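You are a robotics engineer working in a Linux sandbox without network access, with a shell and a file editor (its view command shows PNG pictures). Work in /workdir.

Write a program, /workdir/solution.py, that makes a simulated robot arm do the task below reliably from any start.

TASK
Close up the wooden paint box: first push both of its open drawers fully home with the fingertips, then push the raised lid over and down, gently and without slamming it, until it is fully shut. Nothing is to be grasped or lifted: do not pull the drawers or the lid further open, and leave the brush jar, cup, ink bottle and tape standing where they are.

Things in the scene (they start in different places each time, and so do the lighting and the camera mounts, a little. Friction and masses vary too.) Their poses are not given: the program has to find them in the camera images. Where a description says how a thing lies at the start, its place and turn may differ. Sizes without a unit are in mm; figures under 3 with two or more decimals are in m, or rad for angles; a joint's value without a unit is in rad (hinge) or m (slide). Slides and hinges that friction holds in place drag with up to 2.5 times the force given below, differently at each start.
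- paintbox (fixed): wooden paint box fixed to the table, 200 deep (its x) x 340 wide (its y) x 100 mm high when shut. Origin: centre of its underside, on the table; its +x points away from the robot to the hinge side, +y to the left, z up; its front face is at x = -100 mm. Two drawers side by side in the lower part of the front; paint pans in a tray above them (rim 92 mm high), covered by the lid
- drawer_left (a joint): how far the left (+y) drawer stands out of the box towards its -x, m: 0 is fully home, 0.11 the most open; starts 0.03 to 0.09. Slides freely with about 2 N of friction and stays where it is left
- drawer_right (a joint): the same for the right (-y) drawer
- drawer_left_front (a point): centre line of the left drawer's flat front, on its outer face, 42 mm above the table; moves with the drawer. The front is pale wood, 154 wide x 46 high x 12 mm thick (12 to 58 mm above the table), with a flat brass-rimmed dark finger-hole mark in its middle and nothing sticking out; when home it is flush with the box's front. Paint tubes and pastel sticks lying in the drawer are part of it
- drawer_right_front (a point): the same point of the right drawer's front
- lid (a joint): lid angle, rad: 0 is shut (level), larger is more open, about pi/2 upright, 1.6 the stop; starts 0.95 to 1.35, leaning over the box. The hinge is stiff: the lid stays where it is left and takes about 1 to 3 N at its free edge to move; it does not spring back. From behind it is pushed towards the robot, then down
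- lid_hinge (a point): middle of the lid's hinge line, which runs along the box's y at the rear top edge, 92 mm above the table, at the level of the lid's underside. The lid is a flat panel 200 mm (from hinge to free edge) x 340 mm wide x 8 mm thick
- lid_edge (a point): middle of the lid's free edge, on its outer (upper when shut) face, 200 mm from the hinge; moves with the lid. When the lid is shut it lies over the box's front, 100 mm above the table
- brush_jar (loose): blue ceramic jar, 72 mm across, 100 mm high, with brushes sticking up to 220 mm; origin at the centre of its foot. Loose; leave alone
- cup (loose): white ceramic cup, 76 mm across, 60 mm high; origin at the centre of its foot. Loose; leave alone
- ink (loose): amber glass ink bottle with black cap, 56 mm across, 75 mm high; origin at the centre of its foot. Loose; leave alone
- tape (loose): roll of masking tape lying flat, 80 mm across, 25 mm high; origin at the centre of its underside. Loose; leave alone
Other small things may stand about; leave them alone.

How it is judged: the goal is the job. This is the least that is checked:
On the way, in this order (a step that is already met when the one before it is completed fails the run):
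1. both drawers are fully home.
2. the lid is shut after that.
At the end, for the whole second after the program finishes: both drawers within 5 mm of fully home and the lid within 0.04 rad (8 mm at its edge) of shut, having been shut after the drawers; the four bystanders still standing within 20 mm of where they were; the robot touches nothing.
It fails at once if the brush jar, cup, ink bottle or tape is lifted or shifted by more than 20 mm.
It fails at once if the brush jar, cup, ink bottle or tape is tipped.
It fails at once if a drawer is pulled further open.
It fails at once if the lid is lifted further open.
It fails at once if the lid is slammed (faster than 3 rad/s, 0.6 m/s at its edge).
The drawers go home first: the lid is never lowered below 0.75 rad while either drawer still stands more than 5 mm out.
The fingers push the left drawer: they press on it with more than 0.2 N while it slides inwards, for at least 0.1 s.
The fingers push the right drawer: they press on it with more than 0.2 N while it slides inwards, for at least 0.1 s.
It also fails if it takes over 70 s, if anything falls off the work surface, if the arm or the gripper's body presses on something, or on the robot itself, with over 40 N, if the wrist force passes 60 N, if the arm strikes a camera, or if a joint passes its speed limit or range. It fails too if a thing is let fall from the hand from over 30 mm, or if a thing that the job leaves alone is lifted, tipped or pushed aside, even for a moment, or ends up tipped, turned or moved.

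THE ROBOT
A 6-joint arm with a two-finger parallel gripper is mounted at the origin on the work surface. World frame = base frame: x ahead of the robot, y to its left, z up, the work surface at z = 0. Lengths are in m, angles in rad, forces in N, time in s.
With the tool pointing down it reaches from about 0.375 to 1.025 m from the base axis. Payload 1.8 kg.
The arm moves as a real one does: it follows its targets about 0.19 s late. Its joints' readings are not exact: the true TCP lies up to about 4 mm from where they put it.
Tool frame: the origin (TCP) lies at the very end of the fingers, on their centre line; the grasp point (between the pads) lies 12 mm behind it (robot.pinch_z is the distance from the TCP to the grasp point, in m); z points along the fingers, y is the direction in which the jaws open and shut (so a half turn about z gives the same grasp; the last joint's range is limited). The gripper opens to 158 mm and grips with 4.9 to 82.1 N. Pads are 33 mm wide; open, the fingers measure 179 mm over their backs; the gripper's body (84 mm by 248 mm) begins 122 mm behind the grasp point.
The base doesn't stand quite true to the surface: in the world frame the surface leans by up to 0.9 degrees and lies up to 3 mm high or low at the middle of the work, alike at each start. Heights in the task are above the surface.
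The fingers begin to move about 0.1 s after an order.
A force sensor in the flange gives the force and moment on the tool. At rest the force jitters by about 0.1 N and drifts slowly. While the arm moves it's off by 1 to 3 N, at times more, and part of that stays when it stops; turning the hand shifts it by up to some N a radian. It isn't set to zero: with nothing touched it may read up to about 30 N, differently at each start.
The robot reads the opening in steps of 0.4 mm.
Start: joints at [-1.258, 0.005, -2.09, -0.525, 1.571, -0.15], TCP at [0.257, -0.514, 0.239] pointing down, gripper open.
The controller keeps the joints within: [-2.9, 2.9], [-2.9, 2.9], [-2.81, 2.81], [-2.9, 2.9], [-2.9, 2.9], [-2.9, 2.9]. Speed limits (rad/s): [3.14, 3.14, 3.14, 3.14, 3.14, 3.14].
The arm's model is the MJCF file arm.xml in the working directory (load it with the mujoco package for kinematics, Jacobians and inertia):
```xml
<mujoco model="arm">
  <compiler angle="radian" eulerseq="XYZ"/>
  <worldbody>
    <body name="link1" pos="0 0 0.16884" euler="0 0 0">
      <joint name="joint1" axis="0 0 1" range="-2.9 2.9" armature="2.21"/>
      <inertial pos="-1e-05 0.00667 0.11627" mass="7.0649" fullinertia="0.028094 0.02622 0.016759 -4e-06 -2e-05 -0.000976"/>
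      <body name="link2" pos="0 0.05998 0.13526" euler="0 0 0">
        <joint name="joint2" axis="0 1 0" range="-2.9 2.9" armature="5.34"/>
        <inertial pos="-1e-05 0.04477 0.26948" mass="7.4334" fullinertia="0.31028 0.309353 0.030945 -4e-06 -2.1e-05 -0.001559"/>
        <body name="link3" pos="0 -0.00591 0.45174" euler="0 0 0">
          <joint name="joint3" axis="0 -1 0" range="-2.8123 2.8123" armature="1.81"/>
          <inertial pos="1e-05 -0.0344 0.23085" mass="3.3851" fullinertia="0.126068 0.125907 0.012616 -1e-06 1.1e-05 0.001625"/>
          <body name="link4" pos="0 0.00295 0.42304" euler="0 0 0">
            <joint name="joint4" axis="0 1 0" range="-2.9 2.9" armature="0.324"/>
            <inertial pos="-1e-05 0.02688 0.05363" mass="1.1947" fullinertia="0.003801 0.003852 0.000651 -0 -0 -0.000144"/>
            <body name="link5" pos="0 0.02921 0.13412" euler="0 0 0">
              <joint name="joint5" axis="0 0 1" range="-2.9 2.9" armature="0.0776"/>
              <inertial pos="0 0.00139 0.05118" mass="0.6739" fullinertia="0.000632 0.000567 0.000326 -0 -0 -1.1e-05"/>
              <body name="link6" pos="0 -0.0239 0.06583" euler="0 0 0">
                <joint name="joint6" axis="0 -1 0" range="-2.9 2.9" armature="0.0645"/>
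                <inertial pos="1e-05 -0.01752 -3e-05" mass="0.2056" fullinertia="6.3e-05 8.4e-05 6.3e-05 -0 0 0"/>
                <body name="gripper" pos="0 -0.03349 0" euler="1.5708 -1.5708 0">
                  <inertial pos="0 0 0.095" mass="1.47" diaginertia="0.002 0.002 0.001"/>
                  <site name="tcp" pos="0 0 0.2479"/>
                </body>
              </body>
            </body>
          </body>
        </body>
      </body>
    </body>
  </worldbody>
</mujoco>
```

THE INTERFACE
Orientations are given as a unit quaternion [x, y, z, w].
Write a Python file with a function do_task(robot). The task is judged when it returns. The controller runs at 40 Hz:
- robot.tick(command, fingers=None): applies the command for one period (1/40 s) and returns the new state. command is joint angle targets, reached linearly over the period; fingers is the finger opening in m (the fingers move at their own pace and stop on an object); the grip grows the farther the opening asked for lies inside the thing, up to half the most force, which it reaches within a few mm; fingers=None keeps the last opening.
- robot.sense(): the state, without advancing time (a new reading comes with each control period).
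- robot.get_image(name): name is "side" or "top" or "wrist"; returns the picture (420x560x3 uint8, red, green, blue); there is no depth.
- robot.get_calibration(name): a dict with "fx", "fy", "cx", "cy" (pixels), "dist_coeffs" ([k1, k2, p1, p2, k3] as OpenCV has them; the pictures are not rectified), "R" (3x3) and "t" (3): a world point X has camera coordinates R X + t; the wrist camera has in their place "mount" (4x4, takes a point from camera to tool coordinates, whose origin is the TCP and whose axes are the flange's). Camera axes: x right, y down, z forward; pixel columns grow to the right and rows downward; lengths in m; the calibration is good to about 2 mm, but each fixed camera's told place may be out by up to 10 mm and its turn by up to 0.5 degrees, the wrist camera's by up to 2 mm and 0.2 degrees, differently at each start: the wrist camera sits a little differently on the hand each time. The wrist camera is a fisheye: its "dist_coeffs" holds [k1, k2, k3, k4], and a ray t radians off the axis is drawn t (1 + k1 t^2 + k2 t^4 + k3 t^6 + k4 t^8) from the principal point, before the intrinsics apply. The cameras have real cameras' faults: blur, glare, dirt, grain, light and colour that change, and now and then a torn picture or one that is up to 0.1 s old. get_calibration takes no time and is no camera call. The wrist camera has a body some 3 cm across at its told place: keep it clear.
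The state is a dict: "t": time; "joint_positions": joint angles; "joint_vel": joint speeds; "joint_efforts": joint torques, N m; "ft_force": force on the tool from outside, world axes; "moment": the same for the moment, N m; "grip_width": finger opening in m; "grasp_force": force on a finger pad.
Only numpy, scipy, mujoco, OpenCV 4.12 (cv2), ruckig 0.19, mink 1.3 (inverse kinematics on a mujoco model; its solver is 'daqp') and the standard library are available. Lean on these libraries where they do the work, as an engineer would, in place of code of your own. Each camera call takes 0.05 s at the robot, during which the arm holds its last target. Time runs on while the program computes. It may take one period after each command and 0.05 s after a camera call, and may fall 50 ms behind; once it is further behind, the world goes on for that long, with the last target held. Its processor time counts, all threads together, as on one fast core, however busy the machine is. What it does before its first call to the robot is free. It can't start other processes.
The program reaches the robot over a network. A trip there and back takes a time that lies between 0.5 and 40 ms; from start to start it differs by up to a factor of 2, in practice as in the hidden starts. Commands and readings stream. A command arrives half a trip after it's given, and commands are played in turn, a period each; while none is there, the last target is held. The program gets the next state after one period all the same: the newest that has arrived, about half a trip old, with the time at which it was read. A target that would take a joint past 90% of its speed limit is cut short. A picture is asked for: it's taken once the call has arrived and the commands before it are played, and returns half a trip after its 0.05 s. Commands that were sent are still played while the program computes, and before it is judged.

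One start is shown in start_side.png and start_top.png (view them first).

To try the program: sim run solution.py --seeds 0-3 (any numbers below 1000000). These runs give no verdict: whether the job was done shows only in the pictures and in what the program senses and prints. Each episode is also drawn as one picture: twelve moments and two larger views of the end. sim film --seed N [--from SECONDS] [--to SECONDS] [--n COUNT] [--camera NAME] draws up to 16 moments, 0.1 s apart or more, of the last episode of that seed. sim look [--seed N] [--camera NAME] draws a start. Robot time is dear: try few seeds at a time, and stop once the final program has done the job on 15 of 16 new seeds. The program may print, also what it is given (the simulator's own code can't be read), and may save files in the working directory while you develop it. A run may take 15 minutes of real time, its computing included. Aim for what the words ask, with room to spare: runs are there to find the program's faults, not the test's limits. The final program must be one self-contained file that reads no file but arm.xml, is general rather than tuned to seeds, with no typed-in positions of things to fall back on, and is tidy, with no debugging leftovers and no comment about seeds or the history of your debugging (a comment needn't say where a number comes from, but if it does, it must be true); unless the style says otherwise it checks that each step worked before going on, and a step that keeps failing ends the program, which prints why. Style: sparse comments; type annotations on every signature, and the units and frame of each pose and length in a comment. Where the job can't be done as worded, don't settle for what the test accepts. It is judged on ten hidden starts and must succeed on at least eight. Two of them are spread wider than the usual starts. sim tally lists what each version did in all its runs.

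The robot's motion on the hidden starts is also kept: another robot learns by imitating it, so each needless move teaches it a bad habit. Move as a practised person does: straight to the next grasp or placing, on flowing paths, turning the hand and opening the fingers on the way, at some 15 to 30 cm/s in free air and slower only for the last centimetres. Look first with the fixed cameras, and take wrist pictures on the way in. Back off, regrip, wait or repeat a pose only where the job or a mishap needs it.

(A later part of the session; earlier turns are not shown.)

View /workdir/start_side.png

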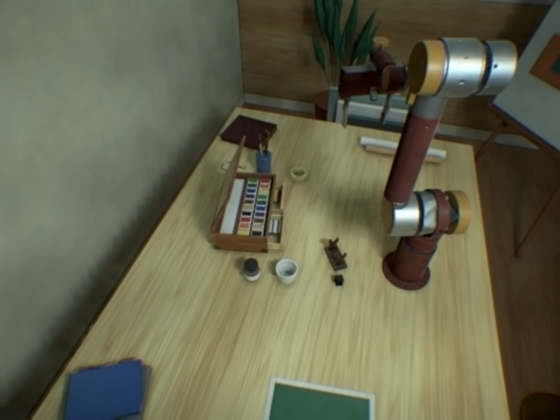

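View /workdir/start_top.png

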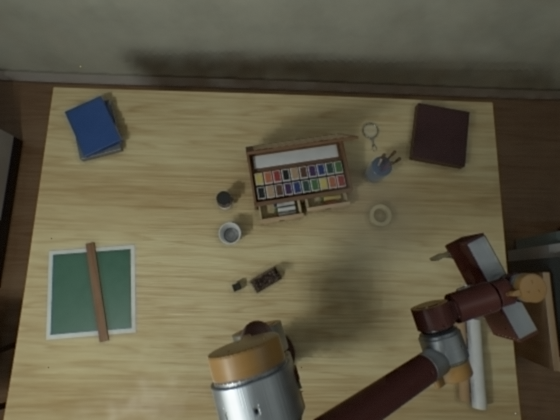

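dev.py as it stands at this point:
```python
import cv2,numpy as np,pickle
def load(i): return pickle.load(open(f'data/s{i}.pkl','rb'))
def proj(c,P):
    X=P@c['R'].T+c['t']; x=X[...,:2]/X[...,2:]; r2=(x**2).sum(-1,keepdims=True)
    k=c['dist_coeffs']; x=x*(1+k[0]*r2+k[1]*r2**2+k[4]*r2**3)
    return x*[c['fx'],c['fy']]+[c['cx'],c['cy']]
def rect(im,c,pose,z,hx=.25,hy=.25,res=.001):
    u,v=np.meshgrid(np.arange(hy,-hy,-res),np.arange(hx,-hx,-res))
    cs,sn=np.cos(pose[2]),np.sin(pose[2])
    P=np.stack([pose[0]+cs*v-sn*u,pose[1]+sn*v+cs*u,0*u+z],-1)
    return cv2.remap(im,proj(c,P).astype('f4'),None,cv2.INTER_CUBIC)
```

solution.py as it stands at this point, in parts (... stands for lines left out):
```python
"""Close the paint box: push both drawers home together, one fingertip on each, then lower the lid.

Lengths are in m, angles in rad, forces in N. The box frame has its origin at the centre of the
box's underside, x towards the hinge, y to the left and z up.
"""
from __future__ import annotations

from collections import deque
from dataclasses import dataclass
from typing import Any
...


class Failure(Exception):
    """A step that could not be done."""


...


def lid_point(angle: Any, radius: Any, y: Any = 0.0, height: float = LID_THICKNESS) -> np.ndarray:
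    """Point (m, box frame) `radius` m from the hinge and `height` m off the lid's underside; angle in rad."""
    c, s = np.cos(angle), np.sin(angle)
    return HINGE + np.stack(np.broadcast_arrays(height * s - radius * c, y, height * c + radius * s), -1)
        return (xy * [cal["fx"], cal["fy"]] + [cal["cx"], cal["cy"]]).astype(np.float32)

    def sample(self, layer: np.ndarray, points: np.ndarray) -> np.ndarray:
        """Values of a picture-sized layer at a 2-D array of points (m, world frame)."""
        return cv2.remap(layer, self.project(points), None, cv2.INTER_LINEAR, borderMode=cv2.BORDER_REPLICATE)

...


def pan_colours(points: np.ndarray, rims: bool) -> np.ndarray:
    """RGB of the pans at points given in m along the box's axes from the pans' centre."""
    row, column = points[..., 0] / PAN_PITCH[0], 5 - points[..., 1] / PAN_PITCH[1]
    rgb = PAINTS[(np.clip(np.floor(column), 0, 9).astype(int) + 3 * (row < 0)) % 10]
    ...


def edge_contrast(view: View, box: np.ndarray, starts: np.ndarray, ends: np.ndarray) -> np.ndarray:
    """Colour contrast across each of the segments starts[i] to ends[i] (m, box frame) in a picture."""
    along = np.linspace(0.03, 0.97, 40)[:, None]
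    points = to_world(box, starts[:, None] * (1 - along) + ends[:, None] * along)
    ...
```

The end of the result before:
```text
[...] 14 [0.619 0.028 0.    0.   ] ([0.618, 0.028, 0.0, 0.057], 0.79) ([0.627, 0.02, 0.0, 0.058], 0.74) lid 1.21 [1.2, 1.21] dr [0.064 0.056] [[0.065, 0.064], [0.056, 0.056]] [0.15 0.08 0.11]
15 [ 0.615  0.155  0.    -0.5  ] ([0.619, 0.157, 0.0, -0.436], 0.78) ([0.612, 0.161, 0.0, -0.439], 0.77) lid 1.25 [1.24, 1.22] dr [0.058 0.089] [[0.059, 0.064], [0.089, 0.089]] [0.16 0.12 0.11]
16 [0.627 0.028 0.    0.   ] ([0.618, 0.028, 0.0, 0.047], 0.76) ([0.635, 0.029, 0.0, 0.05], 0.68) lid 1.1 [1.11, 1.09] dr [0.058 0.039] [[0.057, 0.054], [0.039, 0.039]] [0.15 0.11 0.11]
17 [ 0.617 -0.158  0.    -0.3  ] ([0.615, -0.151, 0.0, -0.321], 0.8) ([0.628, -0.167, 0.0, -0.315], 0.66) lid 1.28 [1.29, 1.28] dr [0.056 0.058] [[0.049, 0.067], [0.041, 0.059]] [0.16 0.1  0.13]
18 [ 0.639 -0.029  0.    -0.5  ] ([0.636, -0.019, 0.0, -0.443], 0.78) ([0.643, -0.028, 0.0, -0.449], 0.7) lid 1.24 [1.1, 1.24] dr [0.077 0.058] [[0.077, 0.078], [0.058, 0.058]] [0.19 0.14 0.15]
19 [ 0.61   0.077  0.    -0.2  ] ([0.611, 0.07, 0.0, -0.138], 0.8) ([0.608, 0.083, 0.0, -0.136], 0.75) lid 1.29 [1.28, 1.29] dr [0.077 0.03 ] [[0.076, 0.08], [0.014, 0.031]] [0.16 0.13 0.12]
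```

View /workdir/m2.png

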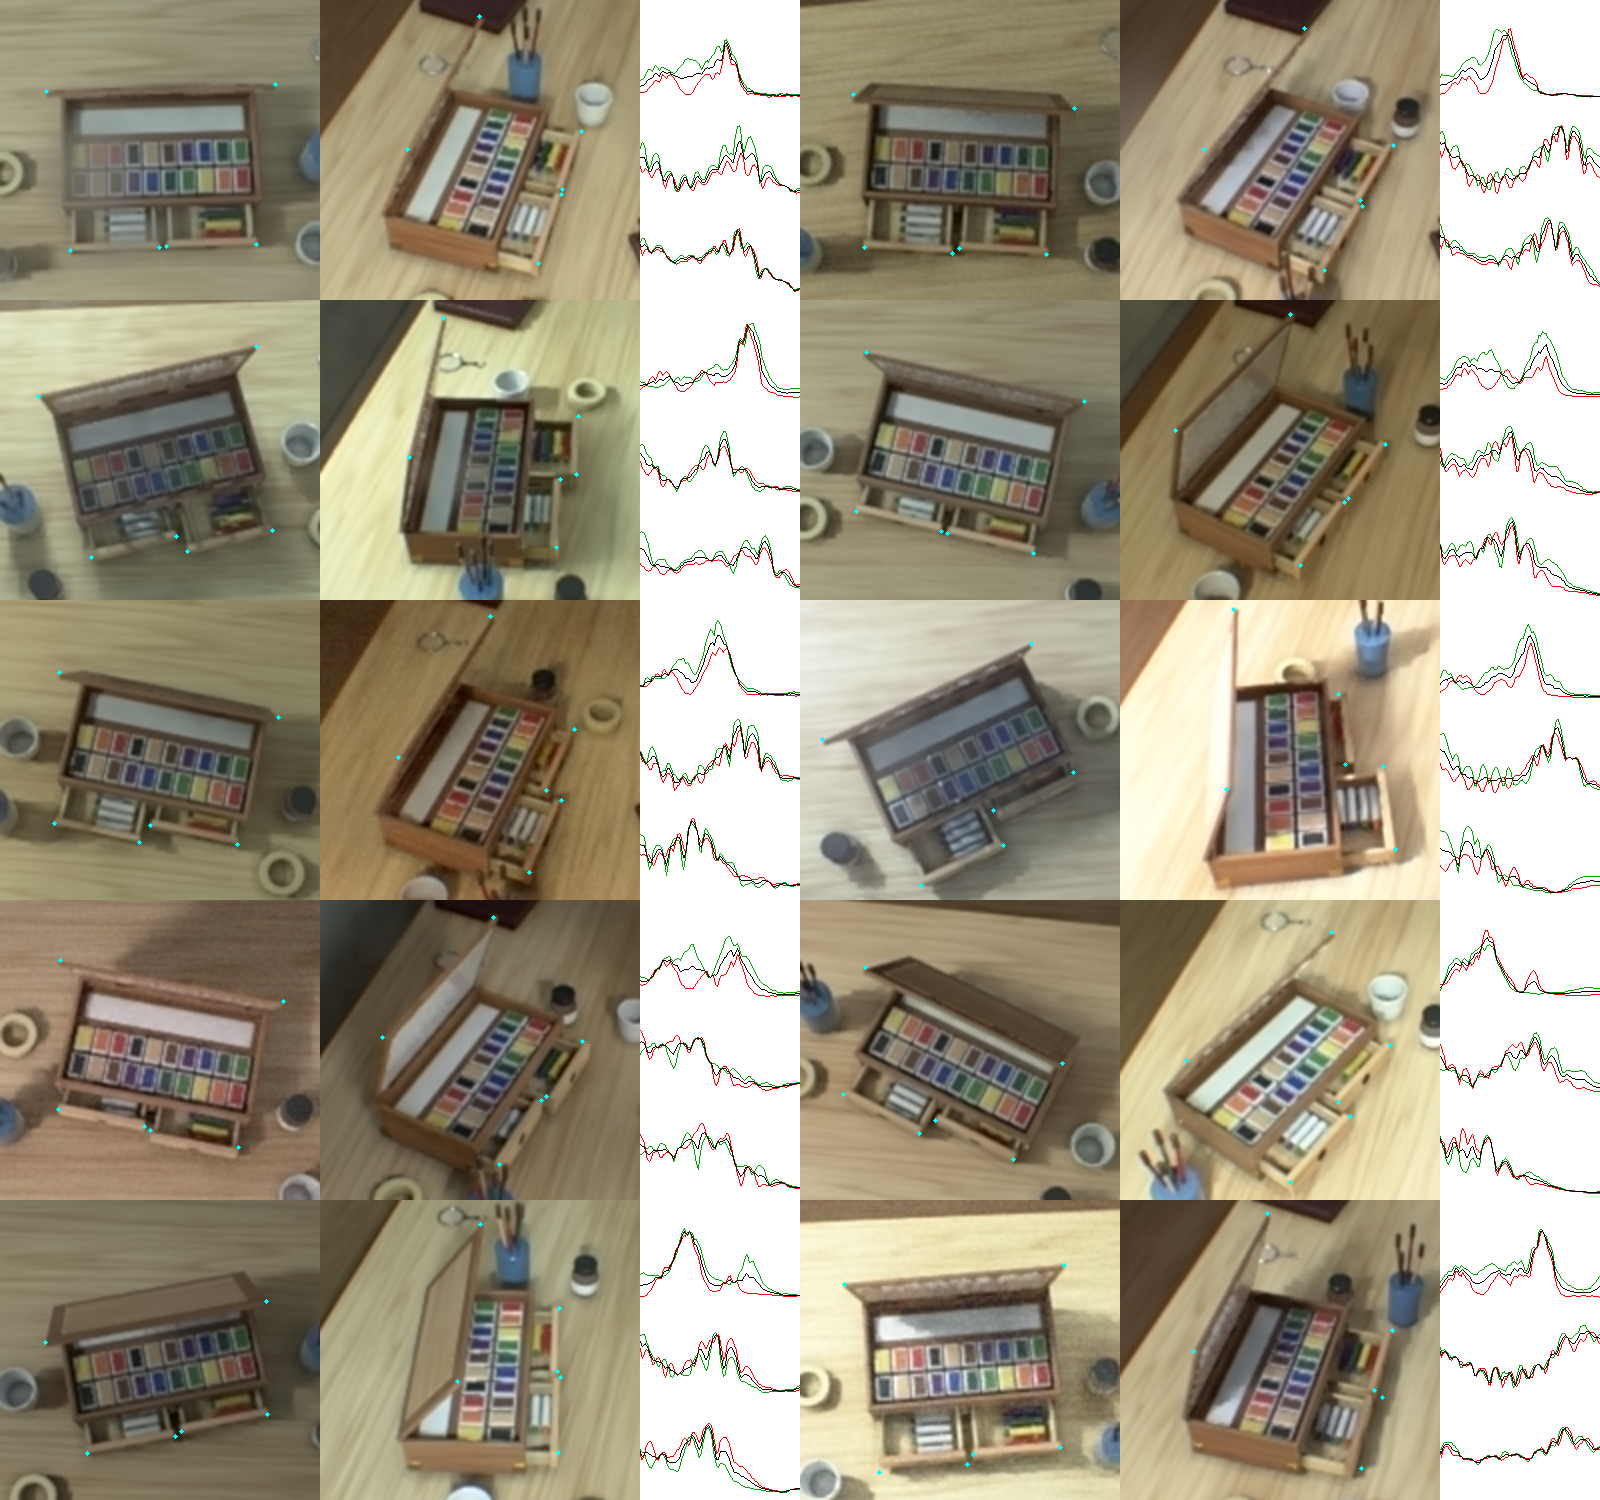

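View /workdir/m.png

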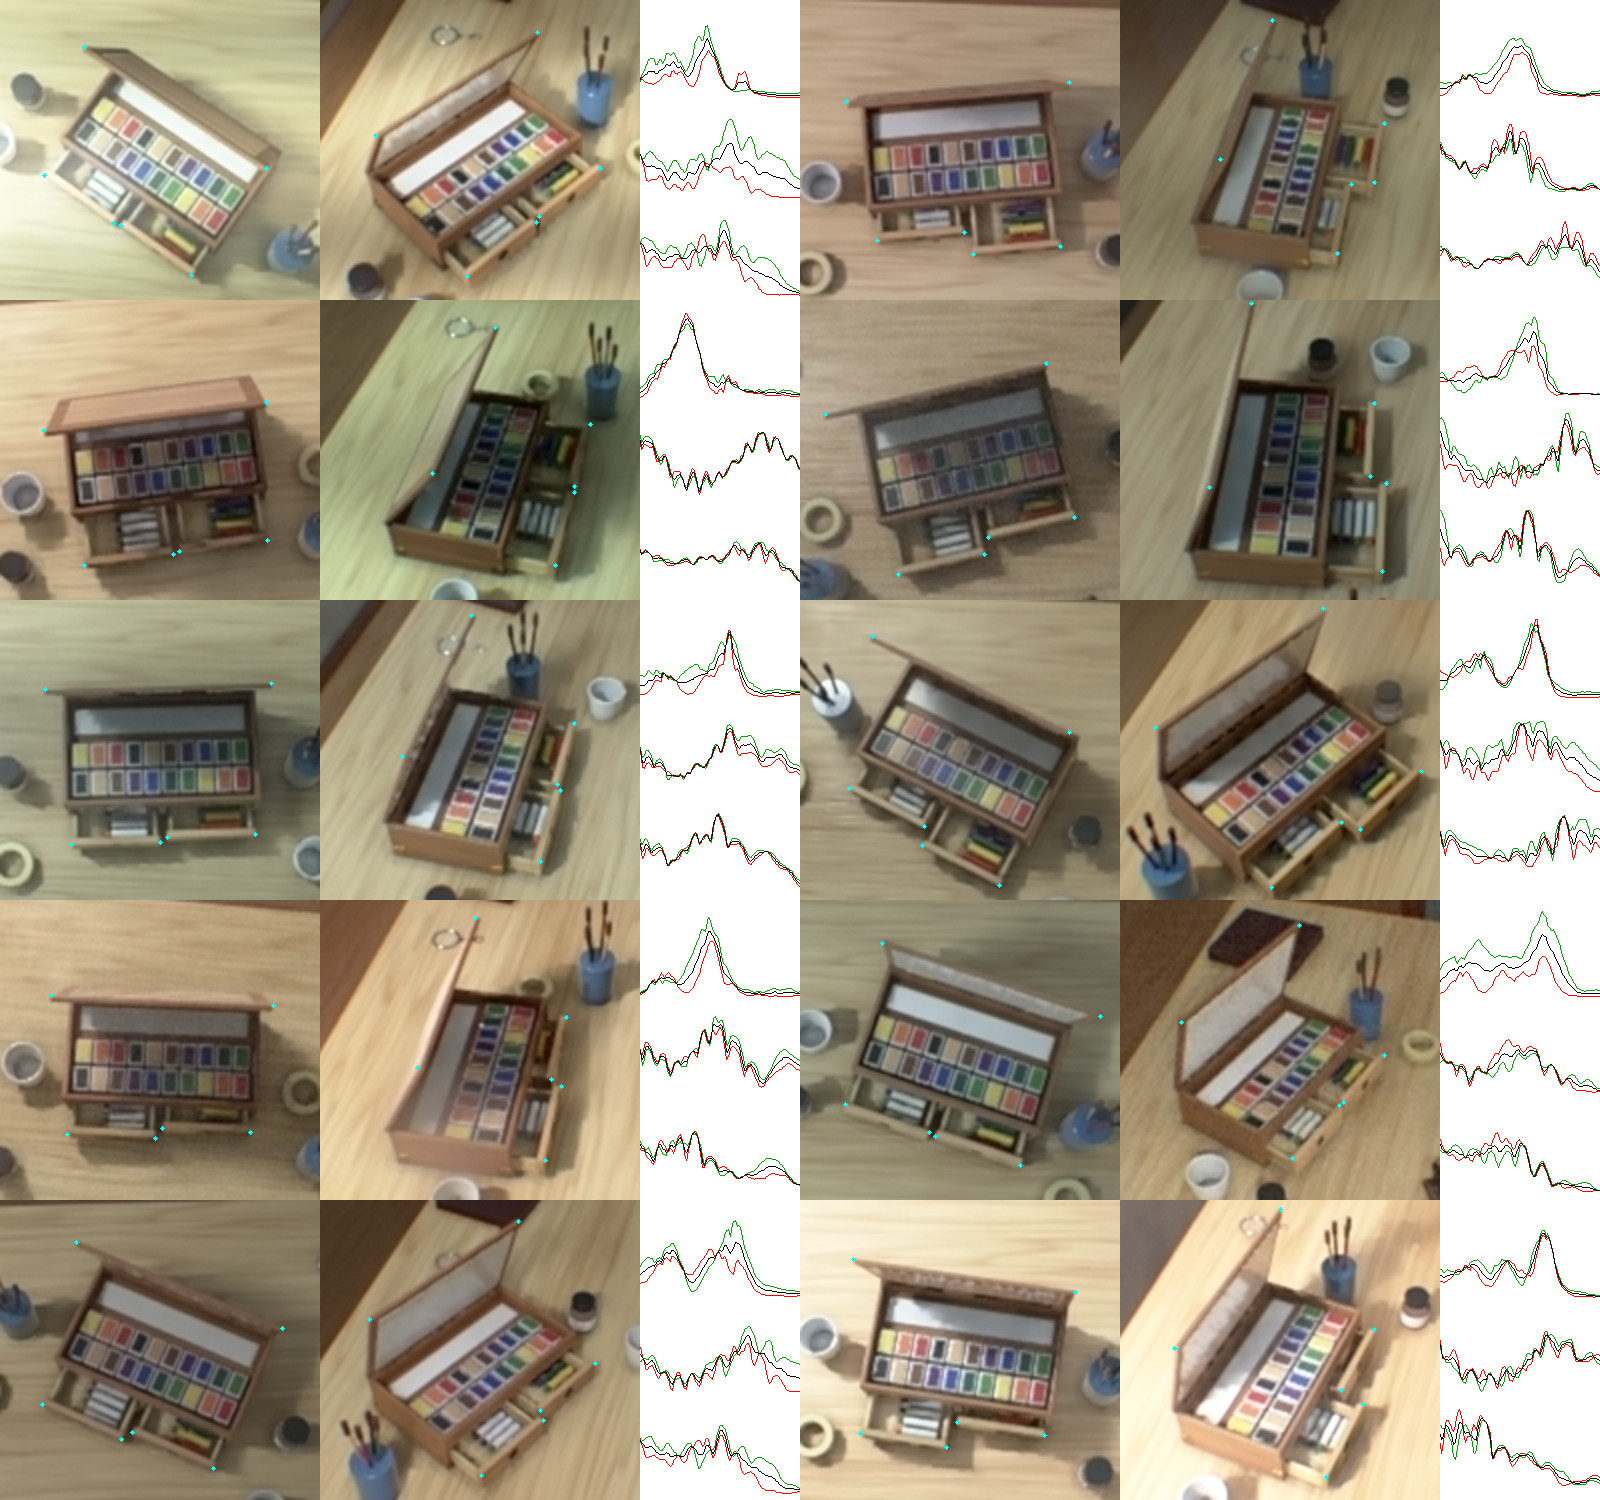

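```bash
cd /workdir; cp solution.py vis_old.py; cat > solution.py <<'E'
"""Close the paint box: push both drawers home together, one fingertip on each, then lower the lid.

Lengths are in m, angles in rad, forces in N. The box frame has its origin at the centre of the
box's underside, x towards the hinge, y to the left and z up.
A box pose is (x, y, z, yaw) in the world frame.
A hand pose is (x, y, z, yaw, tilt) of the TCP: at tilt 0 the fingers point straight down, and a
positive tilt makes the fingertips lead along the yaw.
"""
from dataclasses import dataclass
from functools import cached_property
from typing import Any

import cv2
import mink
import mujoco
import numpy as np
from scipy.interpolate import BSpline
from scipy.ndimage import gaussian_filter1d
from scipy.optimize import least_squares
from scipy.spatial.transform import Rotation

cv2.setNumThreads(1)

# The box: m and rad, box frame.
FRONT_X = -0.100
HALF_WIDTH = 0.170
HINGE = np.array([0.100, 0.0, 0.092])
LID_LENGTH, LID_THICKNESS = 0.200, 0.008
LID_ANGLES = np.arange(0.85, 1.46, 0.01)
DRAWER_Y = (0.006, 0.160)  # inner and outer end of a drawer's front
DRAWER_Z = (0.012, 0.058)  # its lower and upper edge
DRAWER_THICKNESS = 0.012
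DRAWER_OPENINGS = np.arange(0.028, 0.093, 0.001)

# The two rows of ten paint pans that serve as the landmark: m, box frame.
PAN_CENTRE = np.array([-0.035, 0.0, 0.080])
PAN_PITCH = (0.050, 0.0307)
# RGB of the rear row from left to right; the front row is the same sequence, three further on.
PAINTS = np.array([(215, 205, 80), (215, 120, 70), (190, 50, 60), (40, 44, 52), (205, 170, 125),
                   (105, 60, 48), (80, 40, 120), (40, 60, 165), (30, 90, 78), (65, 135, 60)], np.float32)
FIT_STEP = 0.0025  # m, size of a cell of the pans' pattern
FIT_CELLS = np.array([19, 58])  # cells from its middle to its border, along x and y
MIN_MATCH = 0.5  # least correlation between a picture and the pattern

# The hand: m and rad; heights in the box frame.
FINGER_GAP = 0.080  # puts one fingertip on each drawer
PAD_HALF_WIDTH = 0.0165
TRAVEL_Z = 0.275  # clears the brushes
LOOK_Z = 0.210  # where the wrist picture is taken on the way down
PUSH_Z = 0.035
STAND_OFF = 0.020  # between the fingers and the outermost drawer on the way down
LID_RADIUS = 0.165  # from the hinge to where the fingertips rest
MAX_TILT = 0.24

PERIOD = 1 / 40  # s
FREE_SPEED, LOOK_SPEED, PUSH_SPEED, CREEP_SPEED = 0.28, 0.18, 0.12, 0.012  # m/s
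ACCELERATION = 0.7  # m/s^2
CREEP_ZONE = 0.007  # m before a stop is expected
OVERTRAVEL = 0.012  # m past it, at most
FEEL_ZONE = 0.015  # m before it, from where a rise in force counts as the stop
STOP_TOLERANCE = 0.005  # m, between where it is felt and where it is expected
STOP_FORCE = 5.0  # N above the drag
GUARD_FORCE = 30.0  # N, anywhere
ATTEMPTS = 3


class Failure(Exception):
    """A step that could not be done."""


# ---------------------------------------------------------------- geometry

def to_world(box: np.ndarray, points: np.ndarray) -> np.ndarray:
    """Points or hand poses from the box frame to the world frame; m and rad."""
    c, s = np.cos(box[3]), np.sin(box[3])
    result = np.array(points, float)
    result[..., :3] = result[..., :3] @ np.array([[c, s, 0], [-s, c, 0], [0, 0, 1]]) + box[:3]
    result[..., 3:4] += box[3]
    return result


def to_box(box: np.ndarray, points: np.ndarray) -> np.ndarray:
    """Points or hand poses from the world frame to the box frame; m and rad."""
    turn = np.array([0, 0, 0, -box[3]])
    return to_world(np.append(to_world(turn, -box[:3]), -box[3]), points)


def grid(xs: np.ndarray, ys: np.ndarray, z: float = 0.0) -> np.ndarray:
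    """Level grid of points with rows along x; m, in the frame of the arguments."""
    return np.stack(np.broadcast_arrays(xs[:, None], ys[None, :], z), -1)


def centred_grid(cells: np.ndarray, step: float) -> np.ndarray:
    """Level grid of `step` m reaching `cells` cells (x, y) each way from the origin of any frame."""
    return grid(*(np.arange(-n, n + 1) * step for n in cells))


def lid_point(angle: float | np.ndarray, radius: float, y: float = 0.0,
              height: float = LID_THICKNESS) -> np.ndarray:
    """Point (m, box frame) `radius` m from the hinge and `height` m off the lid's underside; angle in rad."""
    c, s = np.cos(angle), np.sin(angle)
    return HINGE + np.stack(np.broadcast_arrays(height * s - radius * c, y, height * c + radius * s), -1)


# ---------------------------------------------------------------- vision

def colour_features(rgb: np.ndarray) -> np.ndarray:
    """Red-green, yellow-blue and brightness on a log scale, so that lighting mostly adds an offset."""
    mix = np.array([[1, -1, 0], [0.5, 0.5, -1], [0.2, 0.2, 0.2]], np.float32)
    return cv2.transform(cv2.log(rgb.astype(np.float32) + 25), mix)


@dataclass
class View:
    """A picture with its camera's calibration."""
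    image: np.ndarray
    calibration: dict[str, Any]
    from_world: np.ndarray  # 4x4, m, world frame to camera frame

    @cached_property
    def features(self) -> np.ndarray:
        return colour_features(cv2.GaussianBlur(self.image, (0, 0), 0.65))

    @cached_property
    def gradients(self) -> list[np.ndarray]:
        weighted = cv2.transform(self.features, np.diag([2, 1.5, 1]))
        return [cv2.Sobel(weighted, cv2.CV_32F, *order, scale=1 / 8) for order in ((1, 0), (0, 1))]

    def project(self, points: np.ndarray) -> np.ndarray:
        """Pixels of points given in m, world frame."""
        cal = self.calibration
        k = cal["dist_coeffs"]
        x, y, z = np.moveaxis(points @ self.from_world[:3, :3].T + self.from_world[:3, 3], -1, 0)
        radius = np.sqrt(x * x + y * y) + 1e-9
        if "mount" in cal:
            ray = np.arctan2(radius, z)
            scale = ray / radius * np.polyval([*k[::-1], 1], ray * ray)
        else:
            scale = np.polyval([k[4], k[1], k[0], 1], (radius / z) ** 2) / z
        return np.stack([x * scale * cal["fx"] + cal["cx"], y * scale * cal["fy"] + cal["cy"]], -1).astype(np.float32)

    def sample(self, layer: np.ndarray, points: np.ndarray) -> np.ndarray:
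        """Values of a picture-sized layer at a 2-D array of points (m, world frame)."""
        return cv2.remap(layer, self.project(points), None, cv2.INTER_LINEAR, borderMode=cv2.BORDER_REPLICATE)


def fixed_view(robot: Any, name: str) -> View:
    calibration = robot.get_calibration(name)
    from_world = np.eye(4)
    from_world[:3, :3], from_world[:3, 3] = calibration["R"], calibration["t"]
    return View(robot.get_image(name), calibration, from_world)


def pan_colours(points: np.ndarray, rims: bool) -> np.ndarray:
    """RGB of the pans at points given in m along the box's axes from the pans' centre."""
    row, column = points[..., 0] / PAN_PITCH[0], 5 - points[..., 1] / PAN_PITCH[1]
    rgb = PAINTS[(np.clip(np.floor(column), 0, 9).astype(int) + 3 * (row < 0)) % 10]
    if rims:
        dx, dy = np.abs(row % 1 - 0.5) * PAN_PITCH[0], np.abs(column % 1 - 0.5) * PAN_PITCH[1]
        rgb[(dx > 0.017) | (dy > 0.010)] = (190, 185, 185)
        rgb[(dx > 0.021) | (dy > 0.0135)] = (50, 35, 32)
    return rgb


PAN_GRID = centred_grid(FIT_CELLS, FIT_STEP) + PAN_CENTRE  # m, box frame
PAN_PATTERN = colour_features(cv2.resize(pan_colours(centred_grid(5 * FIT_CELLS + 2, FIT_STEP / 5), rims=True),
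                                         PAN_GRID.shape[1::-1], interpolation=cv2.INTER_AREA))


def search_box(views: list[View]) -> np.ndarray:
    """Rough box pose (m and rad, world frame): where, within reach, the pans' colours match best."""
    step, half = 0.008, 20  # m, cells
    table = grid(np.arange(0.2, 1.1, step), np.arange(-0.7, 0.7, step), PAN_CENTRE[2])
    maps = [view.sample(view.features, table)[..., :2].copy() for view in views]
    best_score, best = -np.inf, np.zeros(4)
    for yaw in np.arange(-1.2, 1.21, 0.1):
        local = to_box(np.array([0, 0, 0, yaw]), centred_grid(np.array([half, half]), step))
        inside = (np.abs(local[..., 0]) < PAN_PITCH[0]) & (np.abs(local[..., 1]) < 5 * PAN_PITCH[1])
        template = colour_features(pan_colours(local, rims=False))[..., :2]
        template = (template - template[inside].mean(0)) * inside[..., None]
        template /= np.linalg.norm(template)
        # The blur lets the cameras agree in spite of their calibration errors.
        score = cv2.GaussianBlur(sum(cv2.matchTemplate(m, template, cv2.TM_CCORR) for m in maps), (3, 3), 0)
        i, j = np.unravel_index(score.argmax(), score.shape)
        if score[i, j] > best_score:
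            best_score = score[i, j]
            best = np.append(to_world(np.append(table[i + half, j + half], yaw), -PAN_CENTRE), yaw)
    return best


def band_pass(features: np.ndarray, blur: float, visible: np.ndarray) -> np.ndarray:
    """The visible cells without shadows, glare and detail finer than `blur` cells; unit norm per channel."""
    fine = cv2.GaussianBlur(features, (0, 0), blur)
    cells = (fine - cv2.blur(fine, (25, 9)))[visible][::2].astype(float)
    return (cells / (np.sqrt(np.einsum("ij,ij->j", cells, cells)) + 1e-9)).ravel()


def fit_box(view: View, guess: np.ndarray, fit_height: bool) -> np.ndarray | None:
    """Refines a box pose (m and rad, world frame) on the pans' pattern; None if the picture does not show it."""
    margin = 14  # cells
    around = view.sample(view.features, to_world(guess, centred_grid(FIT_CELLS + margin, FIT_STEP) + PAN_CENTRE))
    score = cv2.matchTemplate(around[..., :2].copy(), PAN_PATTERN[..., :2].copy(), cv2.TM_CCOEFF_NORMED)
    shift = (np.array(np.unravel_index(score.argmax(), score.shape)) - margin) * FIT_STEP
    box = np.append(to_world(guess, np.append(shift, 0)), guess[3])

    pixels = view.project(to_world(box, PAN_GRID))
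    visible = np.all((pixels > 8) & (pixels < np.array(view.image.shape[1::-1]) - 8), axis=-1)
    if visible.mean() < 0.35:
        return None
    axes = np.diag([1, 1, 1, 8.0])[[0, 1, 2, 3] if fit_height else [0, 1, 3]]

    def residual(change: np.ndarray, pattern: np.ndarray, blur: float) -> np.ndarray:
        return band_pass(view.sample(view.features, to_world(box + change @ axes, PAN_GRID)), blur, visible) - pattern

    def jacobian(change: np.ndarray, pattern: np.ndarray, blur: float) -> np.ndarray:
        here, delta = residual(change, pattern, blur), 0.0005  # m
        return np.stack([residual(change + d, pattern, blur) - here for d in np.eye(len(axes)) * delta], 1) / delta

    for blur in (2.5, 1.0):
        fit = least_squares(residual, np.zeros(len(axes)), jacobian, method="lm", max_nfev=5, ftol=3e-3,
                            args=(band_pass(PAN_PATTERN, blur, visible), blur))
        box += fit.x @ axes
    correlation = 1 - 2 * fit.cost / 6
    return box if correlation > MIN_MATCH else None


def edge_contrast(view: View, box: np.ndarray, starts: np.ndarray, ends: np.ndarray) -> np.ndarray:
    """Colour contrast across each of the segments starts[i] to ends[i] (m, box frame) in a picture."""
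    along = np.linspace(0.03, 0.97, 40)[:, None]
    points = to_world(box, starts[:, None] * (1 - along) + ends[:, None] * along)
    tangent = view.project(points[:, -1]) - view.project(points[:, 0])
    tangent /= np.linalg.norm(tangent, axis=1, keepdims=True) + 1e-6
    tx, ty = tangent.T[..., None, None]
    dx, dy = (view.sample(gradient, points) for gradient in view.gradients)
    across, lengthwise = np.linalg.norm(dx * ty - dy * tx, axis=2), np.linalg.norm(dx * tx + dy * ty, axis=2)
    return np.tanh(np.maximum(across - lengthwise, 0) / 0.06).mean(1)


def lid_scores(view: View, box: np.ndarray) -> np.ndarray:
    """How well the lid's outline fits a picture at each of LID_ANGLES; box in m and rad, world frame."""
    outline = [(0.09, -HALF_WIDTH), (LID_LENGTH, -HALF_WIDTH), (LID_LENGTH, HALF_WIDTH), (0.09, HALF_WIDTH)]
    starts, ends = (np.concatenate([lid_point(LID_ANGLES, r, y, h) for h in (0, LID_THICKNESS) for r, y in corners])
                    for corners in (outline[:-1], outline[1:]))
    return edge_contrast(view, box, starts, ends).reshape(-1, len(LID_ANGLES)).mean(0)


def drawer_scores(view: View, box: np.ndarray, side: int) -> np.ndarray:
    """The same for the left (+1) or right (-1) drawer's front at each of DRAWER_OPENINGS."""
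    edges = [(0, DRAWER_Z[1]), (DRAWER_THICKNESS, DRAWER_Z[1]), (0, DRAWER_Z[0])]
    starts, ends = (np.concatenate([grid(FRONT_X + dx - DRAWER_OPENINGS, np.array([side * y]), z)[:, 0]
                                    for dx, z in edges]) for y in DRAWER_Y)
    return edge_contrast(view, box, starts, ends).reshape(-1, len(DRAWER_OPENINGS)).mean(0)


def widest_plausible(openings: np.ndarray, scores: np.ndarray) -> float:
    """The largest opening (m or rad) that fits nearly as well as the best: erring that way keeps the hand clear."""
    return float(openings[scores >= 0.88 * scores.max()].max())


def survey(robot: Any) -> tuple[np.ndarray, float, float]:
    """From the fixed cameras: box pose (m and rad, world frame), wider drawer opening (m) and lid angle (rad)."""
    for attempts_left in reversed(range(ATTEMPTS)):
        views = [fixed_view(robot, name) for name in ("top", "side")]
        guess = search_box(views)
        # Each camera keeps its own box pose, which takes up its calibration error.
        fits = [(view, box) for view in views if (box := fit_box(view, guess, fit_height=False)) is not None]
        if len(fits) == len(views) or (fits and not attempts_left):
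            drawer = max(widest_plausible(DRAWER_OPENINGS, sum(drawer_scores(*fit, side) for fit in fits))
                         for side in (1, -1))
            lid = widest_plausible(LID_ANGLES, sum(lid_scores(*fit) for fit in fits))
            return np.mean([box for _, box in fits], axis=0), drawer, lid
    raise Failure("the fixed cameras do not show the open paint box")


# ---------------------------------------------------------------- motion

def plan(waypoints: list[list[float]], creep: float = 0.0) -> np.ndarray:
    """Hand poses, one per period, along the spline that the waypoints shape, from rest to rest.

    A waypoint is a hand pose (m and rad, any one frame) followed by a speed limit in m/s.
    The last `creep` m are covered at CREEP_SPEED.
    """
    degree = min(3, len(waypoints) - 1)
    knots = np.pad(np.linspace(0, 1, len(waypoints) - degree + 1), degree, mode="edge")
    curve = BSpline(knots, np.array(waypoints), degree)(np.linspace(0, 1, 800))
    poses, speed = curve[:, :5], curve[:, 5]
    steps = np.linalg.norm(np.diff(poses, axis=0) * [1, 1, 1, 0.1, 0.1], axis=1) + 1e-9
    distance = np.append(0, np.cumsum(steps))
    bend = np.linalg.norm(np.gradient(np.gradient(poses[:, :3], distance, axis=0), distance, axis=0), axis=1)
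    speed = np.minimum(speed, np.sqrt(ACCELERATION / (bend + 1e-9)))
    speed[distance > distance[-1] - creep] = CREEP_SPEED
    speed[[0, -1]] = 0
    gain = 2 * ACCELERATION * distance
    squared = np.minimum.accumulate(speed ** 2 - gain) + gain
    squared = np.minimum.accumulate((squared + gain)[::-1])[::-1] - gain
    speed = np.sqrt(np.maximum(squared, 0))
    times = np.append(0, np.cumsum(2 * steps / (speed[1:] + speed[:-1])))
    ticks = np.arange(-1, times[-1] / PERIOD + 3) * PERIOD
    progress = gaussian_filter1d(np.interp(ticks, times, distance), 1.5, mode="nearest")
    return np.stack([np.interp(progress, distance, column) for column in poses.T], axis=1)


class Arm:
    """Streams hand poses to the robot and watches the wrist force."""

    def __init__(self, robot: Any) -> None:
        model = mujoco.MjModel.from_xml_path("arm.xml")
        self.robot = robot
        self.commanded, self.measured = mink.Configuration(model), mink.Configuration(model)
        self.task = mink.FrameTask("tcp", "site", position_cost=1.0, orientation_cost=0.3)
        self.limits = [mink.ConfigurationLimit(model, min_distance_from_limits=0.03)]
        state = robot.sense()
        self.commanded.update(state["joint_positions"])
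        self.free_force = np.array(state["ft_force"])  # N, world frame
        tool = self.tool_frame(state["joint_positions"])
        yaw, pitch, _ = Rotation.from_matrix(tool[:3, :3]).as_euler("ZYX")
        self.pose = np.array([*tool[:3, 3], yaw, -pitch])  # last hand pose sent; m and rad, world frame

    def tool_frame(self, joints: np.ndarray) -> np.ndarray:
        """4x4, m, tool frame to world frame, for joint angles in rad."""
        self.measured.update(joints)
        return self.measured.get_transform_frame_to_world("tcp", "site").as_matrix()

    def position(self) -> np.ndarray:
        """Measured TCP; m, world frame."""
        return self.tool_frame(self.robot.sense()["joint_positions"])[:3, 3]

    def step(self, pose: np.ndarray) -> np.ndarray:
        """Sends one hand pose (m and rad, world frame). Returns the contact force (N, world frame)."""
        rotation = Rotation.from_euler("ZYX", [pose[3], -pose[4], np.pi]).as_matrix()
        self.task.set_target(mink.SE3.from_rotation_and_translation(mink.SO3.from_matrix(rotation), pose[:3]))
        for _ in range(2):
            velocity = mink.solve_ik(self.commanded, [self.task], PERIOD, "daqp", 1e-6, limits=self.limits)
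            self.commanded.integrate_inplace(velocity, PERIOD)
        self.pose = pose
        return self.robot.tick(self.commanded.q, FINGER_GAP)["ft_force"] - self.free_force

    def follow(self, path: np.ndarray, stop: np.ndarray | None = None, direction: np.ndarray | None = None) -> bool:
        """Follows hand poses (m and rad, world frame).

        With `stop` (TCP position, m, world frame) and the unit `direction` of a push, it ends early,
        returning True, when the resistance near that place rises above the drag met there.
        """
        drag = np.inf
        for i, pose in enumerate(path):
            force = self.step(pose)
            if stop is not None and (self.position() - stop) @ direction > -FEEL_ZONE:
                resistance = -force @ direction
                drag = min(drag, resistance)
                if resistance > drag + STOP_FORCE:
                    return True
            leaving_contact = i * PERIOD < 0.5
            if np.linalg.norm(force) > GUARD_FORCE and not leaving_contact:
                for earlier in path[max(i - 30, 0):i][::-1]:
                    self.step(earlier)
                raise Failure(f"the hand met {np.linalg.norm(force):.0f} N where it expected no stop")
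        return False

    def locate_box(self, guess: np.ndarray) -> np.ndarray:
        """Refines a box pose (m and rad, world frame) with the wrist camera."""
        calibration = self.robot.get_calibration("wrist")
        for _ in range(ATTEMPTS + 1):
            before = self.robot.sense()["joint_positions"]
            image = self.robot.get_image("wrist")
            tool = self.tool_frame((before + self.robot.sense()["joint_positions"]) / 2)
            box = fit_box(View(image, calibration, np.linalg.inv(tool @ calibration["mount"])), guess, fit_height=True)
            if box is not None:
                return box
        raise Failure("the wrist camera does not show the paint pans")


# ---------------------------------------------------------------- the job

def reachable_tilt(box: np.ndarray, x: float) -> float:
    """Tilt (rad) at drawer height and `x` (m, box frame) that keeps the elbow from folding to its limit."""
    reach = np.linalg.norm(to_world(box, np.array([x, 0, 0]))[:2])
    return float(np.clip((reach - 0.395) / 0.32, -MAX_TILT, MAX_TILT))


def drawer_stop(box: np.ndarray) -> np.ndarray:
    """Hand pose (m and rad, box frame) with the drawers home; the tilt keeps the fingers off the box's front."""
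    tilt = max(reachable_tilt(box, FRONT_X - PAD_HALF_WIDTH), 0.1)
    return np.array([FRONT_X - PAD_HALF_WIDTH * np.cos(tilt), 0, PUSH_Z, 0, tilt])


def drawer_stroke(stop: np.ndarray) -> list[list[float]]:
    """The waypoints (m and rad, box frame) that end a push on the drawers at the hand pose `stop`."""
    return [[stop[0] + dx, *stop[1:], PUSH_SPEED] for dx in (-0.012, OVERTRAVEL)]


def drawer_path(start: np.ndarray, box: np.ndarray, opening: float) -> np.ndarray:
    """Hand poses from `start` over the bystanders, down in front of the drawers and inwards; m and rad, box frame."""
    x = FRONT_X - opening - STAND_OFF - PAD_HALF_WIDTH
    tilt = reachable_tilt(box, x)
    front = np.array([x, 0])
    way = front - start[:2]
    near = front - 0.16 * way / np.linalg.norm(way)
    return plan([[*start, FREE_SPEED],
                 [*(start[:2] + 0.25 * way), TRAVEL_Z, 0.7 * start[3], 0.3 * tilt, FREE_SPEED],
                 [*near, TRAVEL_Z, 0, tilt, FREE_SPEED],
                 [x, 0, TRAVEL_Z, 0, tilt, LOOK_SPEED],
                 [x, 0, 0.15, 0, tilt, LOOK_SPEED],
                 [x, 0, 0.08, 0, tilt, FREE_SPEED],
                 [x, 0, PUSH_Z, 0, tilt, PUSH_SPEED],
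                 [x + 0.025, 0, PUSH_Z, 0, tilt, PUSH_SPEED],
                 *drawer_stroke(drawer_stop(box))], creep=CREEP_ZONE + OVERTRAVEL)


def close_drawers(arm: Arm, box: np.ndarray, opening: float) -> np.ndarray:
    """Pushes both drawers, at most `opening` m out, home. Returns a better box pose (m and rad, world frame)."""
    stop = drawer_stop(box)
    path = drawer_path(to_box(box, arm.pose), box, opening)
    way_in, rest = np.split(path, [np.flatnonzero(path[:, 2] > LOOK_Z)[-1]])
    arm.follow(to_world(box, way_in))

    # A picture taken while descending may be stale, which spoils the height it gives.
    seen = arm.locate_box(box)
    print("DBG first", seen.round(4), arm.robot.sense()["t"])
    seen[2] = box[2]
    blend = np.sin(np.clip(np.arange(len(rest)) * PERIOD / 0.6, 0, 1) * np.pi / 2)[:, None] ** 2
    path = (1 - blend) * to_world(box, rest) + blend * to_world(seen, rest)
    box = seen

    for _ in range(ATTEMPTS):
        inwards = np.array([np.cos(box[3]), np.sin(box[3]), 0])
        felt = arm.follow(path, to_world(box, stop[:3]), inwards)
        box = arm.locate_box(box)
        short = stop[0] - to_box(box, arm.position())[0]
        print("DBG second", box.round(4), felt, short, to_box(box, arm.position()).round(4), arm.robot.sense()["t"])
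        if felt and short < STOP_TOLERANCE:
            return box
        here = to_box(box, arm.pose)
        path = to_world(box, plan([[*here, PUSH_SPEED], [here[0] - 0.03, *stop[1:], PUSH_SPEED], *drawer_stroke(stop)],
                                  creep=CREEP_ZONE + OVERTRAVEL))
    raise Failure(f"the drawers did not reach their stop ({short * 1000:.0f} mm short)")


def on_lid(angle: float, radius: float = LID_RADIUS) -> np.ndarray:
    """TCP (m, box frame) of the upright hand whose near fingertip corners touch the lid; rad and m."""
    return lid_point(angle, radius) + [PAD_HALF_WIDTH, 0, 0]


def lid_stroke(angle: float) -> list[list[float]]:
    """The waypoints (m and rad, box frame) that take the lid from `angle` down onto its stop."""
    angles = np.linspace(angle, -OVERTRAVEL / LID_RADIUS, max(int(angle / 0.12), 3))
    return [[*on_lid(a), 0, 0, PUSH_SPEED] for a in angles]


def lid_path(start: np.ndarray, angle: float) -> np.ndarray:
    """Hand poses from `start` at the drawers, over the lid's edge and round its hinge; m and rad, box frame."""
    edge_x, _, edge_z = lid_point(angle, LID_LENGTH)
    behind = on_lid(angle + 0.2, LID_RADIUS + 0.01)
    clear_x, crest_z = FRONT_X - PAD_HALF_WIDTH - 0.02, edge_z + 0.035
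    return plan([[*start, PUSH_SPEED],
                 [clear_x, 0, start[2] + 0.005, 0, start[4], FREE_SPEED],
                 [clear_x, 0, 0.13, 0, 0.9 * start[4], FREE_SPEED],
                 [edge_x - 0.07, 0, crest_z, 0, 0.3 * start[4], FREE_SPEED],
                 [edge_x + 0.02, 0, crest_z, 0, 0, FREE_SPEED],
                 [behind[0], 0, edge_z + 0.015, 0, 0, LOOK_SPEED],
                 [*behind, 0, 0, PUSH_SPEED],
                 *lid_stroke(angle)], creep=CREEP_ZONE + OVERTRAVEL)


def close_lid(arm: Arm, box: np.ndarray, angle: float) -> None:
    """Lowers the lid from `angle` rad onto its stop and lifts the hand off; box in m and rad, world frame."""
    stop = to_world(box, on_lid(0.0))
    path = lid_path(to_box(box, arm.pose), angle)
    for _ in range(ATTEMPTS):
        felt = arm.follow(to_world(box, path), stop, np.array([0, 0, -1.0]))
        short = arm.position()[2] - stop[2]
        print("DBG lid", felt, short, arm.robot.sense()["t"])
        here = to_box(box, arm.pose)
        if felt and short < STOP_TOLERANCE:
            lifted = here + [0, 0, 0.06, 0, 0]
            arm.follow(to_world(box, plan([[*here, FREE_SPEED], [*lifted, FREE_SPEED]])))
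            return
        path = plan([[*here, PUSH_SPEED], *lid_stroke(0.25)], creep=CREEP_ZONE + OVERTRAVEL)
    raise Failure(f"the lid did not reach its stop ({short * 1000:.0f} mm short)")


def do_task(robot: Any) -> None:
    try:
        box, opening, angle = survey(robot)
        print("DBG survey", box.round(4), opening, angle, robot.sense()["t"])
        arm = Arm(robot)
        box = close_drawers(arm, box, opening)
        close_lid(arm, box, angle)
    except Failure as failure:
        print(f"Stopped: {failure}.")
    else:
        print("Both drawers are home and the lid is shut.")
E
cat > tp2.py <<'E'
import time,pickle
from solution import *
import solution as S
from dev import load
class R:
    def __init__(s,d): s.d=d; s.q=d['state']['joint_positions']; s.Q=[]
    def get_image(s,n): return s.d[n][0]
    def get_calibration(s,n): return s.d[n+'_cal']
    def sense(s): return dict(joint_positions=s.q,ft_force=np.zeros(3))
    def tick(s,q,f): s.q=q.copy(); s.Q.append(s.q); return s.sense()
ol=S.least_squares; cs=[]
def ls(*a,**k):
    f=ol(*a,**k); cs.append(round(1-f.cost/3,2)); return f
S.least_squares=ls
for i in range(20):
    r=R(load(i)); cs.clear(); t=time.process_time(); b,d,a=survey(r); t=time.process_time()-t
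    arm=Arm(r); p=drawer_path(to_box(b,arm.pose),b,d); t1=time.process_time(); arm.follow(to_world(b,p)); t1=(time.process_time()-t1)/len(p); p2=lid_path(to_box(b,arm.pose),a); arm.follow(to_world(b,p2)); Q=np.array(r.Q)
    print(i,b.round(3),round(d,3),round(a,2),cs[1::2],round(t,2),round(t1,4),len(p)/40,len(p2)/40,Q[:,2].min().round(2),(abs(np.diff(Q,axis=0)).max(0)*40).round(1))
import geo
for k in (0,1,2,4,5,6):
    cs.clear(); t=time.process_time(); print(k,fit_box(View(geo.o['w'][k][0],geo.wc,np.linalg.inv(geo.Ts[k])),np.array([.66,.03,0,.03]),True),cs,time.process_time()-t)
im=np.full((800,1500,3),255,'u1')
for k,a in enumerate((.95,1.35)):
    px=lambda P:(np.stack([(P[...,0]+.25)*1800+k*750,750-P[...,2]*1800],-1)).astype('i4')
    p=drawer_path(to_box(b,np.array([.257,-.514,.237,-1.1,0])),b,.06); p2=lid_path(drawer_stop(b),a)
    for P in (p,p2):
        for q in P:
            for s in (-1,1): cv2.circle(im,tuple(px(q[:3]+s*.0165*np.array([np.cos(q[4]),0,np.sin(q[4])])).tolist()),1,(255,0,0) if s>0 else (0,0,255),-1)
    for q in p2: 
        for u,w in((.085,.21),(.042,.134)): cv2.circle(im,tuple(px(q[:3]+u*np.array([np.cos(q[4]),0,np.sin(q[4])])+w*np.array([-np.sin(q[4]),0,np.cos(q[4])])).tolist()),1,(0,160,0),-1)
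    cv2.polylines(im,[px(np.array([lid_point(a,0),lid_point(a,.2),lid_point(a,.2,0,0),HINGE,[.1,0,0],[-.1,0,0],[-.1,0,.012],[-.16,0,.012],[-.16,0,.058],[-.1,0,.058],[-.1,0,.092],HINGE]))],False,(0,0,0))
cv2.imwrite('m.png',im)
E
python tp2.py
```

View /workdir/m.png

```text
0 [ 0.604 -0.028  0.     0.01 ] 0.072 1.2 [np.float64(0.73), np.float64(0.71)] 0.26 0.0005 5.775 5.775 -2.7 [0.6 1.3 1.  1.7 0.1 0.5]
1 [ 0.624 -0.028  0.    -0.163] 0.09 1.1 [np.float64(0.77), np.float64(0.72)] 0.25 0.0005 6.05 5.55 -2.7 [0.6 1.2 0.9 1.6 0.  0.5]
2 [ 0.627 -0.002  0.     0.199] 0.092 1.34 [np.float64(0.76), np.float64(0.67)] 0.3 0.0005 5.85 6.0 -2.7 [0.6 1.1 1.  1.5 0.1 0.6]
3 [ 0.619 -0.013  0.    -0.209] 0.054 1.31 [np.float64(0.79), np.float64(0.67)] 0.26 0.0006 5.825 5.975 -2.7 [0.6 1.2 1.  1.6 0.1 0.5]
4 [ 0.591  0.019  0.    -0.121] 0.081 1.16 [np.float64(0.79), np.float64(0.65)] 0.28 0.0005 6.05 5.675 -2.71 [0.7 1.4 0.9 1.8 0.  0.5]
5 [0.594 0.201 0.    0.356] 0.086 1.23 [np.float64(0.74), np.float64(0.75)] 0.36 0.0008 6.425 5.8 -2.7 [0.7 1.2 1.  1.5 0.1 0.5]
6 [ 0.627 -0.022  0.    -0.182] 0.063 1.26 [np.float64(0.78), np.float64(0.71)] 0.32 0.0005 5.85 5.9 -2.7 [0.6 1.1 1.  1.5 0.1 0.5]
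7 [ 0.645  0.079  0.    -0.365] 0.07 1.0 [np.float64(0.79), np.float64(0.73)] 0.33 0.0006 6.375 5.375 -2.64 [0.8 1.  0.8 1.3 0.1 0.5]
8 [0.606 0.076 0.    0.225] 0.056 0.99 [np.float64(0.78), np.float64(0.72)] 0.35 0.0008 5.875 5.35 -2.7 [0.6 1.3 0.9 1.7 0.1 0.5]
9 [0.655 0.027 0.    0.047] 0.092 1.29 [np.float64(0.77), np.float64(0.71)] 0.25 0.0006 6.125 5.925 -2.7 [0.6 1.1 1.  1.4 0.  0.5]
10 [ 0.608  0.027  0.    -0.552] 0.067 1.09 [np.float64(0.78), np.float64(0.73)] 0.32 0.0006 6.25 5.5 -2.65 [0.8 1.  0.8 1.4 0.1 0.6]
11 [0.636 0.007 0.    0.121] 0.092 1.19 [np.float64(0.78), np.float64(0.7)] 0.38 0.0006 5.95 5.75 -2.7 [0.6 1.1 1.  1.5 0.1 0.5]
12 [0.622 0.073 0.    0.059] 0.09 1.0 [np.float64(0.77), np.float64(0.7)] 0.37 0.0008 6.25 5.375 -2.7 [0.7 1.2 0.9 1.6 0.  0.5]
13 [0.559 0.218 0.    0.223] 0.092 1.24 [np.float64(0.74), np.float64(0.76)] 0.31 0.0006 6.575 5.825 -2.69 [0.8 1.3 1.  1.7 0.  0.5]
14 [0.622 0.024 0.    0.059] 0.067 1.22 [np.float64(0.78), np.float64(0.72)] 0.35 0.0006 5.875 5.775 -2.7 [0.6 1.2 1.  1.6 0.1 0.5]
15 [ 0.616  0.159  0.    -0.436] 0.091 1.26 [np.float64(0.77), np.float64(0.75)] 0.35 0.0007 6.9 5.9 -2.58 [0.9 0.9 0.8 1.2 0.1 0.6]
16 [0.626 0.028 0.    0.052] 0.059 1.12 [np.float64(0.75), np.float64(0.67)] 0.29 0.0007 5.85 5.6 -2.7 [0.6 1.2 1.  1.6 0.1 0.5]
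17 [ 0.621 -0.159  0.    -0.316] 0.069 1.31 [np.float64(0.8), np.float64(0.64)] 0.29 0.0007 5.5 5.975 -2.7 [0.6 1.1 1.  1.5 0.1 0.5]
18 [ 0.639 -0.023  0.    -0.443] 0.079 1.27 [np.float64(0.79), np.float64(0.71)] 0.4 0.0008 6.175 5.925 -2.68 [0.7 1.1 0.9 1.4 0.1 0.5]
19 [ 0.609  0.076  0.    -0.136] 0.091 1.32 [np.float64(0.79), np.float64(0.73)] 0.36 0.0007 6.4 6.0 -2.7 [0.7 1.2 1.  1.6 0.1 0.5]
0 [0.64978896 0.01390144 0.00199914 0.04285786] [np.float64(0.95), np.float64(0.94)] 0.08837295500000053
1 [0.64977361 0.01472443 0.00095509 0.0431289 ] [np.float64(0.95), np.float64(0.94)] 0.10828687700000117
2 [ 6.49225075e-01  1.37645399e-02 -4.90415320e-04  4.31823899e-02] [np.float64(0.94), np.float64(0.92)] 0.08994103200000048
4 [0.64886007 0.0148002  0.00080265 0.04182577] [np.float64(0.9), np.float64(0.89)] 0.10569226899999862
5 [6.49173210e-01 1.49169520e-02 5.77988427e-04 4.23676780e-02] [np.float64(0.91), np.float64(0.89)] 0.12825507800000047
6 [6.49933310e-01 1.43497118e-02 2.13320870e-04 4.36207916e-02] [np.float64(0.95), np.float64(0.93)] 0.1107983689999994
```

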